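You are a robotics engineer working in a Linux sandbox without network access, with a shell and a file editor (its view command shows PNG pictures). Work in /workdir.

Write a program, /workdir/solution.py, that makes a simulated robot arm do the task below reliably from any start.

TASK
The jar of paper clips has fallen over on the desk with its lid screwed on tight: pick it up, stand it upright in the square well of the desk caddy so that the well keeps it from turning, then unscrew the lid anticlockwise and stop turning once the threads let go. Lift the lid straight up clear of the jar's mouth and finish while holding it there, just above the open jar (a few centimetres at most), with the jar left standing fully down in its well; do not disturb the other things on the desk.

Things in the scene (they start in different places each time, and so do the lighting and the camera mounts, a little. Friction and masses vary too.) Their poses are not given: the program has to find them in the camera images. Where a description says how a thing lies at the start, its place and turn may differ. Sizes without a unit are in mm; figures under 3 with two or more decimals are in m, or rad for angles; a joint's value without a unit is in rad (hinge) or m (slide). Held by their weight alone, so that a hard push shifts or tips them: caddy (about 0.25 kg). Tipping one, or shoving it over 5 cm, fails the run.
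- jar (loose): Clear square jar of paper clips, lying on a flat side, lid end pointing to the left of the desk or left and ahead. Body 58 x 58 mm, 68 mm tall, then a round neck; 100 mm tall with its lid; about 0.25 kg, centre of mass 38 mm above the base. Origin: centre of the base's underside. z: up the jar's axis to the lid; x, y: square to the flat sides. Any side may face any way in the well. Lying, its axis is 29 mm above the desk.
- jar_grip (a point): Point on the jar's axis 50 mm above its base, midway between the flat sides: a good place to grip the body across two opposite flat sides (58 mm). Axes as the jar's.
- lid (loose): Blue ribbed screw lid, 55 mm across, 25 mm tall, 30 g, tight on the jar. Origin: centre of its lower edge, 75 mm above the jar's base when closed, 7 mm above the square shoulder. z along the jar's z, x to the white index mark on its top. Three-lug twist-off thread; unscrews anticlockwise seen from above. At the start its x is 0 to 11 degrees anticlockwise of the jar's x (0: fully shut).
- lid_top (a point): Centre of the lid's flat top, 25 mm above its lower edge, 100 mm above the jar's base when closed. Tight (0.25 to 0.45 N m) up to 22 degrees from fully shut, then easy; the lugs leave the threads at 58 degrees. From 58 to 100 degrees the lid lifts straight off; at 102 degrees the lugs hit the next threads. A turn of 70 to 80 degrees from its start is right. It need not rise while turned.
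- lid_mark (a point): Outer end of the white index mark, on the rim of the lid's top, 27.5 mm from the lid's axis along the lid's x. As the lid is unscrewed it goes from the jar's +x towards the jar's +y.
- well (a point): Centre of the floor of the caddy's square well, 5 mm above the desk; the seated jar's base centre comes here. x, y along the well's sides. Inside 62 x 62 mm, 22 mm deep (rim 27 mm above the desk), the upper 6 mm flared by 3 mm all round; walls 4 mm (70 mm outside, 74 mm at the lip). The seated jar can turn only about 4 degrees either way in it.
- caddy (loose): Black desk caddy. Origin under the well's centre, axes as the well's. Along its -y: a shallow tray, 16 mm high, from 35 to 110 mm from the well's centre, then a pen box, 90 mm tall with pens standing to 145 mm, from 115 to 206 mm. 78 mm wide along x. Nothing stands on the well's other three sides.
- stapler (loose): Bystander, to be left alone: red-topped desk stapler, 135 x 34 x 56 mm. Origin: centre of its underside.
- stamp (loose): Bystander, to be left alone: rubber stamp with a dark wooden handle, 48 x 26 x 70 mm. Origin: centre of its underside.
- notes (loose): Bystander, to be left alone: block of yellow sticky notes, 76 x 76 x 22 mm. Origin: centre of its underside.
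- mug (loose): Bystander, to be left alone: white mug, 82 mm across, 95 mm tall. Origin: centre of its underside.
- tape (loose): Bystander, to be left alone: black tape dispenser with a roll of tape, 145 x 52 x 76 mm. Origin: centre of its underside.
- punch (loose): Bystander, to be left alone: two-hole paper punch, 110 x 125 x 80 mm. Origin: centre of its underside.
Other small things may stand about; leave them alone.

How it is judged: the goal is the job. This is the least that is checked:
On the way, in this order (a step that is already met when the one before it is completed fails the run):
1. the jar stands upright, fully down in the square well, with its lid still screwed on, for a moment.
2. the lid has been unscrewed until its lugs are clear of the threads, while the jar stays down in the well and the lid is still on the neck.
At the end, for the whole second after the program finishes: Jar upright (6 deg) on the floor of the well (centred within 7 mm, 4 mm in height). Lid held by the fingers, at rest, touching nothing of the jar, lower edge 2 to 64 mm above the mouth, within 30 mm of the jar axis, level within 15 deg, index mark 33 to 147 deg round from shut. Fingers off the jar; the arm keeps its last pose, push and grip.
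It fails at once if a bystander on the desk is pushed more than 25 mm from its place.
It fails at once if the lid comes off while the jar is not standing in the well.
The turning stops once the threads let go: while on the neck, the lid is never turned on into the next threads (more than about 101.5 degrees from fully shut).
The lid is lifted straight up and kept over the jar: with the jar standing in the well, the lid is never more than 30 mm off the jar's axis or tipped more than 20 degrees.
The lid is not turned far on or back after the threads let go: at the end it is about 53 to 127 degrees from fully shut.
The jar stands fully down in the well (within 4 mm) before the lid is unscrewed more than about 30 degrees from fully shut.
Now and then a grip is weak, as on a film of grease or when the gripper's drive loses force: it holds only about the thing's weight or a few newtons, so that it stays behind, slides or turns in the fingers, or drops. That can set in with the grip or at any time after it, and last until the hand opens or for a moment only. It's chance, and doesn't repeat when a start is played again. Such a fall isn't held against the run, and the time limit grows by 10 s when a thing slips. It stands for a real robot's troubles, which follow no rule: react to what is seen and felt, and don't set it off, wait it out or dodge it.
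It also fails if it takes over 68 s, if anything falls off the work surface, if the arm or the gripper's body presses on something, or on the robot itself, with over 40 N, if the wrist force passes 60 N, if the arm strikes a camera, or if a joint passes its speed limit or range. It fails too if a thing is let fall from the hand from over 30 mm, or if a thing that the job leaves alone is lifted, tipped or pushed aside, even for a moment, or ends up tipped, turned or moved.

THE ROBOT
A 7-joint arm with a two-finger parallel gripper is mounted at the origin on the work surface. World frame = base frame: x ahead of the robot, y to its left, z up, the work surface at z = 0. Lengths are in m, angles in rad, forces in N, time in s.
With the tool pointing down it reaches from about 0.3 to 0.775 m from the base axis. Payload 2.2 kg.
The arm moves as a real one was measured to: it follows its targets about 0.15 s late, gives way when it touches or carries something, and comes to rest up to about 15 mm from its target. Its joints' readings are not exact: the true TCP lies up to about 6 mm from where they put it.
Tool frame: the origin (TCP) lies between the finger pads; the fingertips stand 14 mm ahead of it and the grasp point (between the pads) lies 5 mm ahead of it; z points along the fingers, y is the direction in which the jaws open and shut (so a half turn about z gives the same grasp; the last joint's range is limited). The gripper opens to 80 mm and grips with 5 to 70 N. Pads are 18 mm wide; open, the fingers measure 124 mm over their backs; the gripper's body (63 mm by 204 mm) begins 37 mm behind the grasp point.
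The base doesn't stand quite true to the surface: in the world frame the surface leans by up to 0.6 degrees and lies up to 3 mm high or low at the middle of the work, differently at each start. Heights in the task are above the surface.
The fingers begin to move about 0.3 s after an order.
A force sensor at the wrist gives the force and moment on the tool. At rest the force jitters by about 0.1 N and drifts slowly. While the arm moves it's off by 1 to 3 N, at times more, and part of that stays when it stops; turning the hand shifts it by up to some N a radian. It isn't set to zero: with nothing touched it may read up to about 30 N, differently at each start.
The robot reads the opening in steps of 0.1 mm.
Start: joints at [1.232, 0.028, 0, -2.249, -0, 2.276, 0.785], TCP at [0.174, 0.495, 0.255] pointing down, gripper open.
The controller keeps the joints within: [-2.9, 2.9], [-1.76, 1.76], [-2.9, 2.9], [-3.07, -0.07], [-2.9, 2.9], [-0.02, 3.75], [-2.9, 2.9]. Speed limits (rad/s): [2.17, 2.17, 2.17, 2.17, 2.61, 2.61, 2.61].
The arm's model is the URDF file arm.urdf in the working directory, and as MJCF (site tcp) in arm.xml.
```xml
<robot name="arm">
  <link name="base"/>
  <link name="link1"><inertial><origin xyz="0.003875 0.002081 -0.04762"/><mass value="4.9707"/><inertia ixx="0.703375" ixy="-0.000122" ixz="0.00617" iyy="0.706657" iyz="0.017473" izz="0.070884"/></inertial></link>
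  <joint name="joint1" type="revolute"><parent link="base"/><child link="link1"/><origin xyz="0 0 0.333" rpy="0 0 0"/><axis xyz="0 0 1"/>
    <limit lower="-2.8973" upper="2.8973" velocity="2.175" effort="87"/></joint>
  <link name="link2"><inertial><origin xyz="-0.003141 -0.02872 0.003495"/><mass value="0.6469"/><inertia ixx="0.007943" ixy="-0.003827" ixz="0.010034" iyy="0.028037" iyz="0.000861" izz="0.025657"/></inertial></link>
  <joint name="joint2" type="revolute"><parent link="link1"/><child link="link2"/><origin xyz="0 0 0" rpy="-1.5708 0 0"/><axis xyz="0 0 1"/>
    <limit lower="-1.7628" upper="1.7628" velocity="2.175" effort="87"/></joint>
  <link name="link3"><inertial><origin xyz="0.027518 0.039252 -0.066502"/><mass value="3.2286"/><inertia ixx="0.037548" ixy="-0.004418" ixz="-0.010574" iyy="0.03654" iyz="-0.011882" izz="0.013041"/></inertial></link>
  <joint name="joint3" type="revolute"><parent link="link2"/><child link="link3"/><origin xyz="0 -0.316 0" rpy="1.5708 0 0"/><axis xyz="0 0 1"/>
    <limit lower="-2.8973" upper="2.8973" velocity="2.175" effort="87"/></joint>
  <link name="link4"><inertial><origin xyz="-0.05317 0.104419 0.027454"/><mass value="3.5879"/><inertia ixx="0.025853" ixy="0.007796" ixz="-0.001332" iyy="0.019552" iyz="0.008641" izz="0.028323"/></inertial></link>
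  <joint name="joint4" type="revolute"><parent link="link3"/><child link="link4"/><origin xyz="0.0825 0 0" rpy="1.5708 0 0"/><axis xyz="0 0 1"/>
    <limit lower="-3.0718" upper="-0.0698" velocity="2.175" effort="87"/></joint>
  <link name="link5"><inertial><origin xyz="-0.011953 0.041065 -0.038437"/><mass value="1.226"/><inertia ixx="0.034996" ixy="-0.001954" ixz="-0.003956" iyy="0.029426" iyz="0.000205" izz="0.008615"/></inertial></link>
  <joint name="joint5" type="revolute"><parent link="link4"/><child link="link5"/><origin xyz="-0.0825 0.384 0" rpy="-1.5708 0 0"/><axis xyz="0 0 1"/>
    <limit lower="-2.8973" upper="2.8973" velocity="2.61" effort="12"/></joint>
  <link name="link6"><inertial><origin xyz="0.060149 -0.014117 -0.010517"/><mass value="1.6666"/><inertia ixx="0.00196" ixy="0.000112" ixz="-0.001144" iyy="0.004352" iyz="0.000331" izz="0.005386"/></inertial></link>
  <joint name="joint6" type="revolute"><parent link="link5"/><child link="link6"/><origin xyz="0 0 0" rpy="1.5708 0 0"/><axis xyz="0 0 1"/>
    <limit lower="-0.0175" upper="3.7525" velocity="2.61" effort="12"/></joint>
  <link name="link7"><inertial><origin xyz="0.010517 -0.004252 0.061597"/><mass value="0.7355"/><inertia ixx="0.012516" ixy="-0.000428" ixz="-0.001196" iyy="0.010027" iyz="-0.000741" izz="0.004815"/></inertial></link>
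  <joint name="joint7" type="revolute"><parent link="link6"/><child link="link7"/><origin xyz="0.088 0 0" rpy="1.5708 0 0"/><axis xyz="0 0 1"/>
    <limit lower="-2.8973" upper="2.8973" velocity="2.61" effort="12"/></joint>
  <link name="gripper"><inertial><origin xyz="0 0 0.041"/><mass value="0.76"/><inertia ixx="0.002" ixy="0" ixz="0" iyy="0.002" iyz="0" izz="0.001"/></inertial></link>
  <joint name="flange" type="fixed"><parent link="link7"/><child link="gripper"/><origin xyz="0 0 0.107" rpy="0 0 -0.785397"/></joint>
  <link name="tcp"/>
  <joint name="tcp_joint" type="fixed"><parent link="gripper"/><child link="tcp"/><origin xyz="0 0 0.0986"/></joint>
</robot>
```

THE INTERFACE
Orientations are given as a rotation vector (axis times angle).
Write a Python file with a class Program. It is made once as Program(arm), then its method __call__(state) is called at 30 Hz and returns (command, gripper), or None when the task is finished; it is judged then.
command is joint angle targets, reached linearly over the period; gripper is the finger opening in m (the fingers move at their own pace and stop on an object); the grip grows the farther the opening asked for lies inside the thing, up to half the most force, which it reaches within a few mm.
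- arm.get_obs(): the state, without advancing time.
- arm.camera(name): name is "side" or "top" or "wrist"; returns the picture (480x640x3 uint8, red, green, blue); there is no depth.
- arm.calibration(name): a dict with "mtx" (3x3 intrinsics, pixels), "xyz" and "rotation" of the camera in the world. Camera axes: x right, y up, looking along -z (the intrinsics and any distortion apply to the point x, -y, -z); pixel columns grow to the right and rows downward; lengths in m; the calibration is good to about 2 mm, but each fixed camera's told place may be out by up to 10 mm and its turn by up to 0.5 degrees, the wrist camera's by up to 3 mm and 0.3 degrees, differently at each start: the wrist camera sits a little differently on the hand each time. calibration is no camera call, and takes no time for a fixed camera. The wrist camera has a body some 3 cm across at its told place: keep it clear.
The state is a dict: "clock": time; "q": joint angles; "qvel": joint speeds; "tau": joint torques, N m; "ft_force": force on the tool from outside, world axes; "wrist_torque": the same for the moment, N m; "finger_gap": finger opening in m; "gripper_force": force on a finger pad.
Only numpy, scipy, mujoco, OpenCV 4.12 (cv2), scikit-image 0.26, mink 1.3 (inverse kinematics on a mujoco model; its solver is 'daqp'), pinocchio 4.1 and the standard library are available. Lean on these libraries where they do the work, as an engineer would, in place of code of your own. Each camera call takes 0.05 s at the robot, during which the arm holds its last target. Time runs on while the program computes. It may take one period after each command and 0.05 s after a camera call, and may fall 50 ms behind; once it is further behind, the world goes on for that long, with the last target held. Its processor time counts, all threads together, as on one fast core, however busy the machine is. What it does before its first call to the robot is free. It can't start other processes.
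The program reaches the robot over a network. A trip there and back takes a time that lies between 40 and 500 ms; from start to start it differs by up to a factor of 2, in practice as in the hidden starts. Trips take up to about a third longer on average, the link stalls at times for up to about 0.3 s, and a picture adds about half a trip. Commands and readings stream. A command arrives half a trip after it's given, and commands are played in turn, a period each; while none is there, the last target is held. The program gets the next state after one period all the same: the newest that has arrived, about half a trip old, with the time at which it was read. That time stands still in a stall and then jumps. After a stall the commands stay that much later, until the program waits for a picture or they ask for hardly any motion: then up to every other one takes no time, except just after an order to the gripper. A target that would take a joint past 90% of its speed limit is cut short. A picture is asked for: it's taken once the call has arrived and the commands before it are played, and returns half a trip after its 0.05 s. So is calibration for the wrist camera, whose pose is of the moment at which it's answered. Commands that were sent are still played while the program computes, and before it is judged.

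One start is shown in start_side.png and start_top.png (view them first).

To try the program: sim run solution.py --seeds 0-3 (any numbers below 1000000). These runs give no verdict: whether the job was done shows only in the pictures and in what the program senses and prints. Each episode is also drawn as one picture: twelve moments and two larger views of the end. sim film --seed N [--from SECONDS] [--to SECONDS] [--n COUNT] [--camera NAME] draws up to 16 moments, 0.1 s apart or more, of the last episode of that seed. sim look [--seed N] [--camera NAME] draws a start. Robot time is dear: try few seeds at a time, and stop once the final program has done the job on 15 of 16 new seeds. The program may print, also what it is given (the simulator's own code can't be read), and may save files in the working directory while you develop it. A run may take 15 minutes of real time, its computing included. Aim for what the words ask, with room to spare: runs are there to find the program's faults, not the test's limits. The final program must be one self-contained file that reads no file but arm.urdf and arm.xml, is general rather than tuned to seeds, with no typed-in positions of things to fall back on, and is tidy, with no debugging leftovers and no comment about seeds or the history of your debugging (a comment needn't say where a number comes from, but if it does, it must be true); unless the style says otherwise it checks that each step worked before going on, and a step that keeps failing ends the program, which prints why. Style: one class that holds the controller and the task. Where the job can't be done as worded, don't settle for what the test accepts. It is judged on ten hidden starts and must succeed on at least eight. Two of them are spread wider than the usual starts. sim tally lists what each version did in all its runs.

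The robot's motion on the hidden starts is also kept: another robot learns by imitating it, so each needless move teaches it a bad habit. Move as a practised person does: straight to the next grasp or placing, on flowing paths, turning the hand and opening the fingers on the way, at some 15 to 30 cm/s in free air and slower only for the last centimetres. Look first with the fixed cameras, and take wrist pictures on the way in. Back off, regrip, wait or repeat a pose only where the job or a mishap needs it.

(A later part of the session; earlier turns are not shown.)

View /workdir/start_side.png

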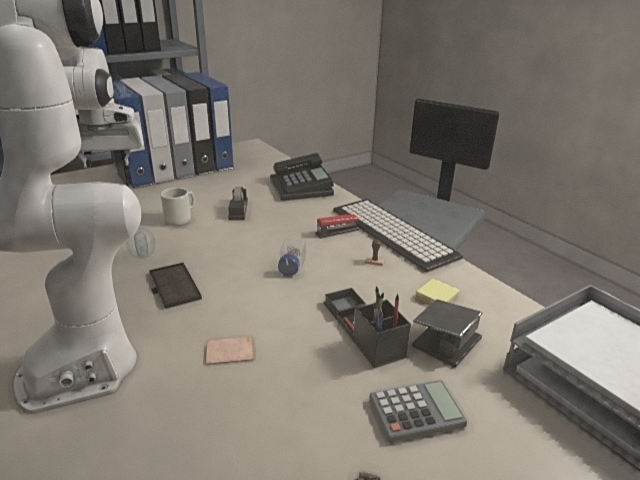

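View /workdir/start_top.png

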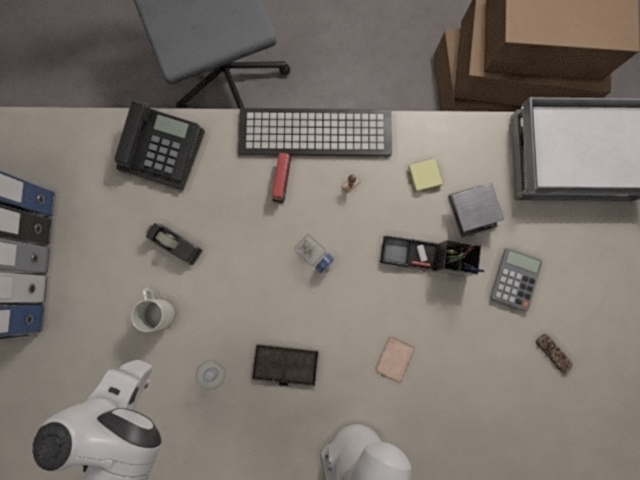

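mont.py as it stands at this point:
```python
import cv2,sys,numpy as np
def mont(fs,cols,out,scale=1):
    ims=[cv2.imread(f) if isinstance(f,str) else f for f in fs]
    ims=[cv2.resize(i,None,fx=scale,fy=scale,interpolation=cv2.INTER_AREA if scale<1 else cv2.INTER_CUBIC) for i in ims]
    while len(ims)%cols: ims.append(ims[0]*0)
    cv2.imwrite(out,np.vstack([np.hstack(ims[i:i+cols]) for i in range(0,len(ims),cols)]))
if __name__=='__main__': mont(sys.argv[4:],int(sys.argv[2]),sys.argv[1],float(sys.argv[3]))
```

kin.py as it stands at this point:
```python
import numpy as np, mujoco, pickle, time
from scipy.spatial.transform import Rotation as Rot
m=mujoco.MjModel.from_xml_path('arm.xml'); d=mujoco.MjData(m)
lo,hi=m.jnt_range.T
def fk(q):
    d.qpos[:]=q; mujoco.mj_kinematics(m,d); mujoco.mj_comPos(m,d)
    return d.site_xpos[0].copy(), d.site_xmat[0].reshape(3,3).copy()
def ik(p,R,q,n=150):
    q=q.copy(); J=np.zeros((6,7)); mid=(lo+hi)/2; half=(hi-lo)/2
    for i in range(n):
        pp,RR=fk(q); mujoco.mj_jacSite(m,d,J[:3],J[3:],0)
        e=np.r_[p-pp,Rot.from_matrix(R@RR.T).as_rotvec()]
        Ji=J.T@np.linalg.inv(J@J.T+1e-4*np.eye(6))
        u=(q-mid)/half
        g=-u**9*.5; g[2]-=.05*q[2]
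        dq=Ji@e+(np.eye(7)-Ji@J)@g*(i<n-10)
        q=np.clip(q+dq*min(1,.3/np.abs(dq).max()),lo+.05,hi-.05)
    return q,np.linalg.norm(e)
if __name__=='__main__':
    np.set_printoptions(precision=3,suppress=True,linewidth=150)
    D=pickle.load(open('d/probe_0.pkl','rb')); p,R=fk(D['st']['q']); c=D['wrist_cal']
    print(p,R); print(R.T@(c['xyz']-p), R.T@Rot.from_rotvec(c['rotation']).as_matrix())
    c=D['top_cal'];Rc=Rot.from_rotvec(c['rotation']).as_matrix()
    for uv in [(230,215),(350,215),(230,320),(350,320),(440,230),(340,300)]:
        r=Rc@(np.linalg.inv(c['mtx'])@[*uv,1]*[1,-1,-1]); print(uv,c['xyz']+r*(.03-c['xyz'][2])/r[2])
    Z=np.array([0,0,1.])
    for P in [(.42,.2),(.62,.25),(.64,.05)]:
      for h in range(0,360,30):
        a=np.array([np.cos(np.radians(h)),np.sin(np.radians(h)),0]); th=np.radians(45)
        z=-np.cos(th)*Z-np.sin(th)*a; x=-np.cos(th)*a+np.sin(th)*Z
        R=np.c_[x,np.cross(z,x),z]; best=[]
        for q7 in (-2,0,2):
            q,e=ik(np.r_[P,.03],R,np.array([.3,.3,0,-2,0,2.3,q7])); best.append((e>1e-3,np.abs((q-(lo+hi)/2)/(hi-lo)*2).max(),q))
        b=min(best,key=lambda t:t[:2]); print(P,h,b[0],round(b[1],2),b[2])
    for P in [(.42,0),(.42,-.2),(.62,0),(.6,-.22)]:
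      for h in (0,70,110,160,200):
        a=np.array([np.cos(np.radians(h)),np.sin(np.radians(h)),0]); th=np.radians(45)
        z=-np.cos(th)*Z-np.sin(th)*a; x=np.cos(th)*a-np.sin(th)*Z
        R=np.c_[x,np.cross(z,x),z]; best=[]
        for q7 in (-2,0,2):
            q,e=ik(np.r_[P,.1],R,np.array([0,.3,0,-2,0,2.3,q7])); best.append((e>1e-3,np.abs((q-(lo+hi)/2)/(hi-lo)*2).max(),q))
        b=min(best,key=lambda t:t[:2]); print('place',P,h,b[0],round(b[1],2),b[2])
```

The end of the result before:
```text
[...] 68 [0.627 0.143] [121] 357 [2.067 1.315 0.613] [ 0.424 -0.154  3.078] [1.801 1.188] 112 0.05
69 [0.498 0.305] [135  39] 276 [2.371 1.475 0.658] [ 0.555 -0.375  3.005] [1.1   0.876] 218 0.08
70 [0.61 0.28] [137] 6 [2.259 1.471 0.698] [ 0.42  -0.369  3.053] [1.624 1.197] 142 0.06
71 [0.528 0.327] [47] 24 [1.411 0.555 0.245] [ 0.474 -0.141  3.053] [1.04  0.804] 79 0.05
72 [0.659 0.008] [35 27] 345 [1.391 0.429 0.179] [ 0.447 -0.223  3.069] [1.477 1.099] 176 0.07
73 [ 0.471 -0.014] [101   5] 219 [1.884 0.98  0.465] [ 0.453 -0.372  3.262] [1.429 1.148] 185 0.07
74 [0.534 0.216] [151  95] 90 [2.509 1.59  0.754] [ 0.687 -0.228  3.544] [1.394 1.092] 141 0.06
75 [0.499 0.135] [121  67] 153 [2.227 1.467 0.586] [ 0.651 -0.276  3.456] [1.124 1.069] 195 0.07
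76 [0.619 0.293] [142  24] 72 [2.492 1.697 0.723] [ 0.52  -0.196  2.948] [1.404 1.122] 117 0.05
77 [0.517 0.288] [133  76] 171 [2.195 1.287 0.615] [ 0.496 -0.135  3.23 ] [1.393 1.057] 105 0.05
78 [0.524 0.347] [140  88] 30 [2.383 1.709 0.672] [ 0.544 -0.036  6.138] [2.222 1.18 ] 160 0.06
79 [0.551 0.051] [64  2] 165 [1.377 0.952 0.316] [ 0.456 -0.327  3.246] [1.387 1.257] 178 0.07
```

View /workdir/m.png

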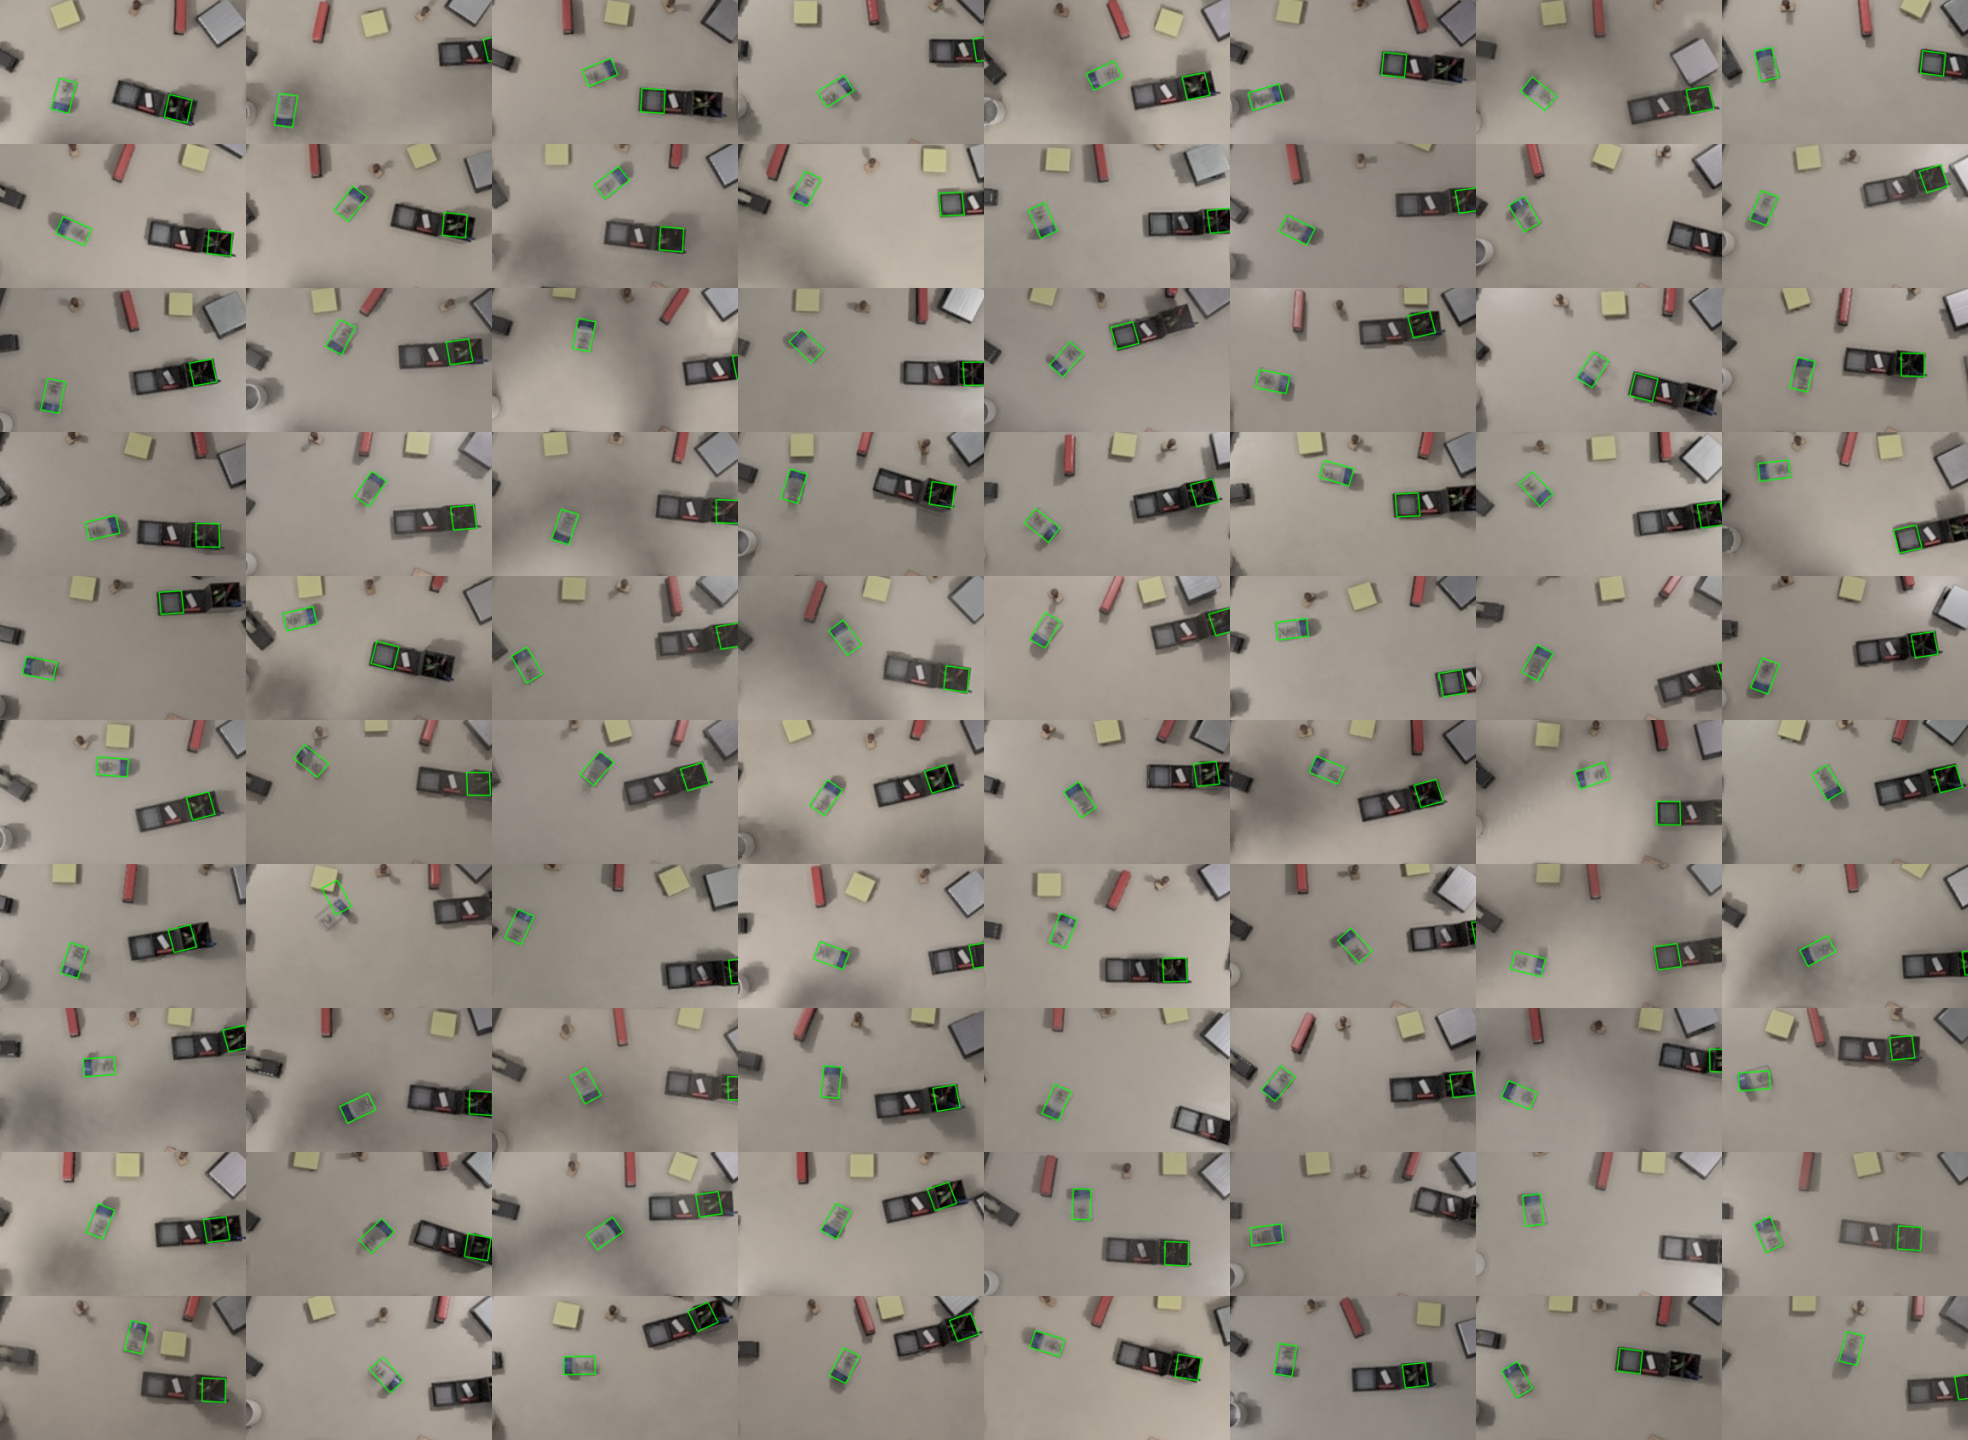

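```bash
cd /workdir; cat > base.py <<'E'
"""Stand a fallen jar in the caddy's well, unscrew its lid and hold the lid above it."""
import os
from types import SimpleNamespace

import cv2
import mink
import mujoco
import numpy as np
from numpy import linspace as span
from scipy import ndimage
from scipy.optimize import least_squares
from scipy.spatial.transform import Rotation

DT = 1 / 30
UP = np.array([0.0, 0.0, 1.0])
LID_R, LID_H = 0.0275, 0.025
JAR_HALF, JAR_BODY, JAR_H = 0.029, 0.068, 0.100
LID_MID = JAR_H - LID_H / 2
WELL_FLOOR, WELL_RIM, WELL_LIP = 0.005, 0.027, 0.037
GRASP_AHEAD = 0.005
OPEN = 0.08

class Failure(Exception):
    pass

def grid(*axes):
    return np.stack(np.meshgrid(*axes, indexing="ij"), -1).reshape(-1, len(axes))
def turn(axis, angle):
    return Rotation.from_rotvec(np.multiply.outer(angle, axis)).as_matrix()
def heading(angle):
    return np.array([np.cos(angle), np.sin(angle), 0.0])
def project(view, points):
    c = (points - view.p) @ view.R * [1, -1, -1]
    return c[..., :2] / np.maximum(c[..., 2:], 1e-3) * view.f + view.c
def unproject(view, pixels, z):
    n = (np.asarray(pixels, float) - view.c) / view.f
    rays = np.stack([n[..., 0], -n[..., 1], -np.ones(n.shape[:-1])], -1) @ view.R.T
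    return view.p + rays * ((z - view.p[2]) / rays[..., 2])[..., None]
def sample(image, pixels):
    return ndimage.map_coordinates(image, np.moveaxis(pixels[..., ::-1], -1, 0), order=1, mode="nearest")
def blueness(image):
    f = cv2.GaussianBlur(image.astype(np.float32), (0, 0), 0.7)
    return (f[..., 2] - f[..., 0]) / (f[..., 2] + f[..., 0] + 20)

class Program:
    def __init__(self, arm):
        self.arm = arm
        self.model = mujoco.MjModel.from_xml_path("arm.xml")
        self.config = mink.Configuration(self.model)
        self.tool_task = mink.FrameTask("tcp", "site", position_cost=1.0, orientation_cost=0.3)
        self.posture_task = mink.PostureTask(self.model, cost=0.01)
        self.limits = [mink.ConfigurationLimit(self.model, min_distance_from_limits=0.06)]
        self.script = self.run()
        self.bias = np.zeros(7); self.opening = OPEN
    def __call__(self, state):
        self.state = state
        try: q = next(self.script)
        except StopIteration: return None
        self.q = q
        self.LOG.append(dict(state, ref=q.copy(), cmd=q+self.bias, op=self.opening, tag=self.tag))
        return q + self.bias, self.opening
    def fk(self, q):
        self.config.update(q)
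        d = self.config.data
        R = d.site_xmat[0].reshape(3, 3).copy()
        return d.site_xpos[0] + GRASP_AHEAD * R[:, 2], R
    def ik(self, p, R, seed, steps=25):
        self.tool_task.set_target(mink.SE3.from_rotation_and_translation(mink.SO3.from_matrix(R), p - GRASP_AHEAD * R[:, 2]))
        self.config.update(seed)
        for _ in range(steps):
            dq = mink.solve_ik(self.config, [self.tool_task], 1.0, "daqp", damping=1e-4, limits=self.limits)
            self.config.integrate_inplace(dq * min(1, 0.4 / (np.abs(dq).max() + 1e-9)), 1.0)
            if np.abs(dq).max() < 2e-4: break
        return self.config.q, np.linalg.norm(self.tool_task.compute_error(self.config))
    def picture(self, name):
        image = self.arm.camera(name)
        self.state = self.arm.get_obs()
        if name == "wrist":
            p, R = self.fk(self.state["q"])
            v = SimpleNamespace(image=image, f=self.mount.f, c=self.mount.c, p=p + R @ self.mount.p, R=R @ self.mount.R)
        else:
            v = self.calibration(name); v.image = image
        self.PICS.append(dict(vars(v), name=name, tag=self.tag, st=self.state))
        return v
    def calibration(self, name):
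        c = self.arm.calibration(name)
        return SimpleNamespace(f=c["mtx"].diagonal()[:2], c=c["mtx"][:2, 2], p=np.array(c["xyz"]), R=Rotation.from_rotvec(c["rotation"]).as_matrix())
    def find_caddy(self, view):
        grey = cv2.GaussianBlur(view.image.astype(np.float32).mean(2), (0, 0), 0.8)
        rel = grey / cv2.blur(cv2.morphologyEx(grey, cv2.MORPH_CLOSE, np.ones((45, 45))), (21, 21))
        dark = np.clip((0.75 - rel) / 0.3, 0, 1)
        ring = np.r_[grid([-.033, .033], span(-.03, .03, 4), [.025]), grid(span(-.02, .02, 3), [-.033, .033], [.025])]
        rest = np.r_[grid([-.034, .034], span(-.11, -.045, 3), [.016]), grid([-.032, .032], span(-.2, -.122, 4), [.09])]
        desk = np.r_[grid([-.05, .05], span(-.11, .035, 5), [.01]), grid(span(-.035, .035, 5), [.049], [.01]), grid([-.052, .052], [-.2, -.14], [.05])]
        floor = grid([-.015, .015], [-.015, .015], [WELL_FLOOR])
        def score(poses):
            R = turn(UP, poses[:, 2]).transpose(0, 2, 1)
            origin = (poses * [1, 1, 0])[:, None]
            ring_px, rest_px, desk_px, floor_px = (project(view, origin + pts @ R) for pts in (ring, rest, desk, floor))
            on_floor = sample(rel, floor_px)
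            contrast = np.clip(on_floor.mean(1) - sample(rel, ring_px).mean(1), -0.2, 0.15)
            return (sample(dark, ring_px).mean(1) + sample(dark, rest_px).mean(1) - 1.5 * sample(dark, desk_px).mean(1) + 2 * contrast - 3 * on_floor.std(1))
        blobs = cv2.morphologyEx((rel < 0.7).astype(np.uint8), cv2.MORPH_CLOSE, np.ones((19, 19)))
        places = grid(np.arange(0.25, 0.8, 0.007), np.arange(-0.5, 0.5, 0.007), [0.02])
        places = places[sample(cv2.erode(blobs, np.ones((17, 17))), project(view, places)) > 0]
        yaws = np.radians(np.arange(0, 360, 8))
        poses = np.c_[np.repeat(places[:, :2], len(yaws), 0), np.tile(yaws, len(places))]
        s = score(poses); best = poses[s.argmax()]; self.dbg=(len(poses), s[np.linalg.norm(poses[:,:2]-best[:2],axis=1)>.03].max())
        poses = best + grid(span(-.006, .006, 9), span(-.006, .006, 9), span(-.08, .08, 11))
        s = score(poses); self.dbg+=(s.max(),)
        x, y, yaw = poses[s.argmax()]
        return np.array([x, y, 0.0]), (yaw + np.pi) % (2 * np.pi) - np.pi
    def find_jar(self, view, caddy):
        blue = blueness(view.image)
        blue -= np.median(blue[120:400, 120:520])
        mask = cv2.morphologyEx((blue > 0.09).astype(np.uint8), cv2.MORPH_CLOSE, np.ones((3, 3)))
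        count, labels, stats, centres = cv2.connectedComponentsWithStats(mask)
        grey = view.image.astype(np.float32).mean(2)
        texture = np.abs(cv2.GaussianBlur(grey, (0, 0), 0.7) / cv2.GaussianBlur(grey, (0, 0), 2) - 1)
        texture, cool = np.minimum(texture / 0.05, 1), np.clip(blue / 0.04, 0, 1)
        yaws = np.radians(np.arange(0, 360, 3)); R = turn(UP, yaws).transpose(0, 2, 1)
        found = []
        for i in range(1, count):
            centre = unproject(view, centres[i], JAR_HALF)
            local = (unproject(view, centres[i], 0.1) - caddy[0]) @ turn(UP, caddy[1])
            in_pens = abs(local[0]) < 0.06 and -0.26 < local[1] < -0.1
            if in_pens or not (40 < stats[i, 4] < 600 and 0.25 < np.hypot(*centre[:2]) < 0.82): continue
            def mean(image, xs, ys):
                return sample(image, project(view, centre + grid(xs, ys, [0]) @ R)).mean(1)
            s = (2 * mean((labels == i) * np.clip(blue / 0.15, 0, 1), span(-.011, .011, 5), span(-.026, .026, 11))
                 + mean(cool, span(-.083, -.025, 9), span(-.025, .025, 9))
                 - 0.5 * mean(cool, span(-.083, -.025, 9), [-.045, -.038, .038, .045])
                 + mean(texture, span(-.078, -.04, 9), span(-.018, .018, 9)))
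            found.append((s.max(), centre, yaws[s.argmax()], s[(s.argmax()+60)%120], stats[i,4]))
        found.sort(key=lambda f: -f[0]); self.dbg=[(round(f[0],2),round(f[3],2),int(f[4])) for f in found]
        return found[0][1:3]
    def blue_outline(self, view, near):
        blue = blueness(view.image)
        mask = cv2.morphologyEx((blue > 0.07).astype(np.uint8), cv2.MORPH_OPEN, np.ones((3, 3)))
        mask = cv2.morphologyEx(mask, cv2.MORPH_CLOSE, np.ones((9, 9)))
        contours, _ = cv2.findContours(mask, cv2.RETR_EXTERNAL, cv2.CHAIN_APPROX_NONE)
        c = max(contours, key=lambda c: cv2.contourArea(c) / (1 + (np.linalg.norm(c[:, 0].mean(0) - project(view, near)) / 100) ** 2))
        return c[:, 0].astype(float)
    def fit_lying(self, view, centre, yaw):
        pts = self.blue_outline(view, centre)
        a = np.radians(np.arange(0, 360, 5)); dirs = np.c_[np.cos(a), np.sin(a)]
        seen = (pts @ dirs.T).max(0)
        rims = np.concatenate([np.c_[np.full(len(a), h), LID_R * dirs] for h in (-LID_H / 2, LID_H / 2)])
        def res(x):
            return np.r_[(project(view, x[:3] + rims @ turn(UP, x[3]).T) @ dirs.T).max(0) - seen, (x[2]-JAR_HALF)/.001]
        r = least_squares(res, np.r_[centre, yaw], loss="soft_l1", x_scale=[.001, .001, .001, .02])
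        print('lying', r.x, np.abs(r.fun).mean())
        return r.x[:3], r.x[3]
    def glide(self, qs, speeds, smooth=0.4):
        qs = np.array(qs); P = np.array([self.fk(q)[0] for q in qs])
        dt = np.maximum(np.linalg.norm(np.diff(P, axis=0), axis=1) / speeds, (np.abs(np.diff(qs, axis=0)) / [1.1,1.1,1.1,1.1,1.5,1.5,1.8]).max(1)) + 1e-6
        t = np.r_[0, np.cumsum(dt)]; n = int(smooth / DT)
        ts = np.arange(-n, t[-1] / DT + n + 1) * DT
        w = np.hanning(n + 2)[1:-1]; w /= w.sum()
        yield from np.stack([np.convolve(np.interp(ts, t, c), w, "valid") for c in qs.T], 1)[1:]
    def line(self, p, R, q0=None, q1=None, via=None, n=12):
        q0 = self.q if q0 is None else q0
        p0, R0 = self.fk(q0)
        if q1 is None: q1 = self.ik(p, R, q0)[0]
        out = []
        for s in span(0, 1, n):
            q = q0 + s * (q1 - q0)
            v = (p0 + p) / 2 if via is None else via
            out.append(self.ik((1 - s) ** 2 * p0 + 2 * s * (1 - s) * v + s * s * p, self.fk(q)[1], q)[0])
        return out
    def hold(self, t):
        for _ in range(round(t / DT)): yield self.q
E
cat > t0.py <<'E'
from base import *
import pickle,time
from mont import mont
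D=pickle.load(open('d/probe_0.pkl','rb'))
class A:
    def calibration(s,n): return D[n+'_cal']
P=Program(A()); ims=[]
np.set_printoptions(precision=3,suppress=True,linewidth=150)
for i in range(80):
    v=P.calibration('top'); v.image=cv2.imread(f'looks/top_{i}.png')[...,::-1].copy(); t=time.time()
    cad=P.find_caddy(v); d=P.dbg; c,a=P.find_jar(v,cad)
    print(i,cad[0][:2],round(np.degrees(cad[1])),np.array(d),c[:2],round(np.degrees(a)),np.array(P.dbg).tolist(),round(time.time()-t,2))
    im=v.image[...,::-1].copy()
    def poly(P): cv2.polylines(im,[(project(v,P)*16).astype(np.int32)],True,(0,255,0),1,cv2.LINE_AA,4)
    poly(c+np.array([[.0125,.029,0],[.0125,-.029,0],[-.0875,-.029,0],[-.0875,.029,0]])@turn(UP,a).T)
    poly(cad[0]+np.array([[.037,.037,.027],[.037,-.037,.027],[-.037,-.037,.027],[-.037,.037,.027]])@turn(UP,cad[1]).T)
    ims.append(im[170:340,190:480])
mont(ims,8,'m.png',.85)
E
python t0.py
```

View /workdir/m.png

```text
Traceback (most recent call last):
  File "/workdir/t0.py", line 7, in <module>
    P=Program(A()); ims=[]
  File "/workdir/base.py", line 53, in __init__
    self.script = self.run()
                  ^^^^^^^^
AttributeError: 'Program' object has no attribute 'run'
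```

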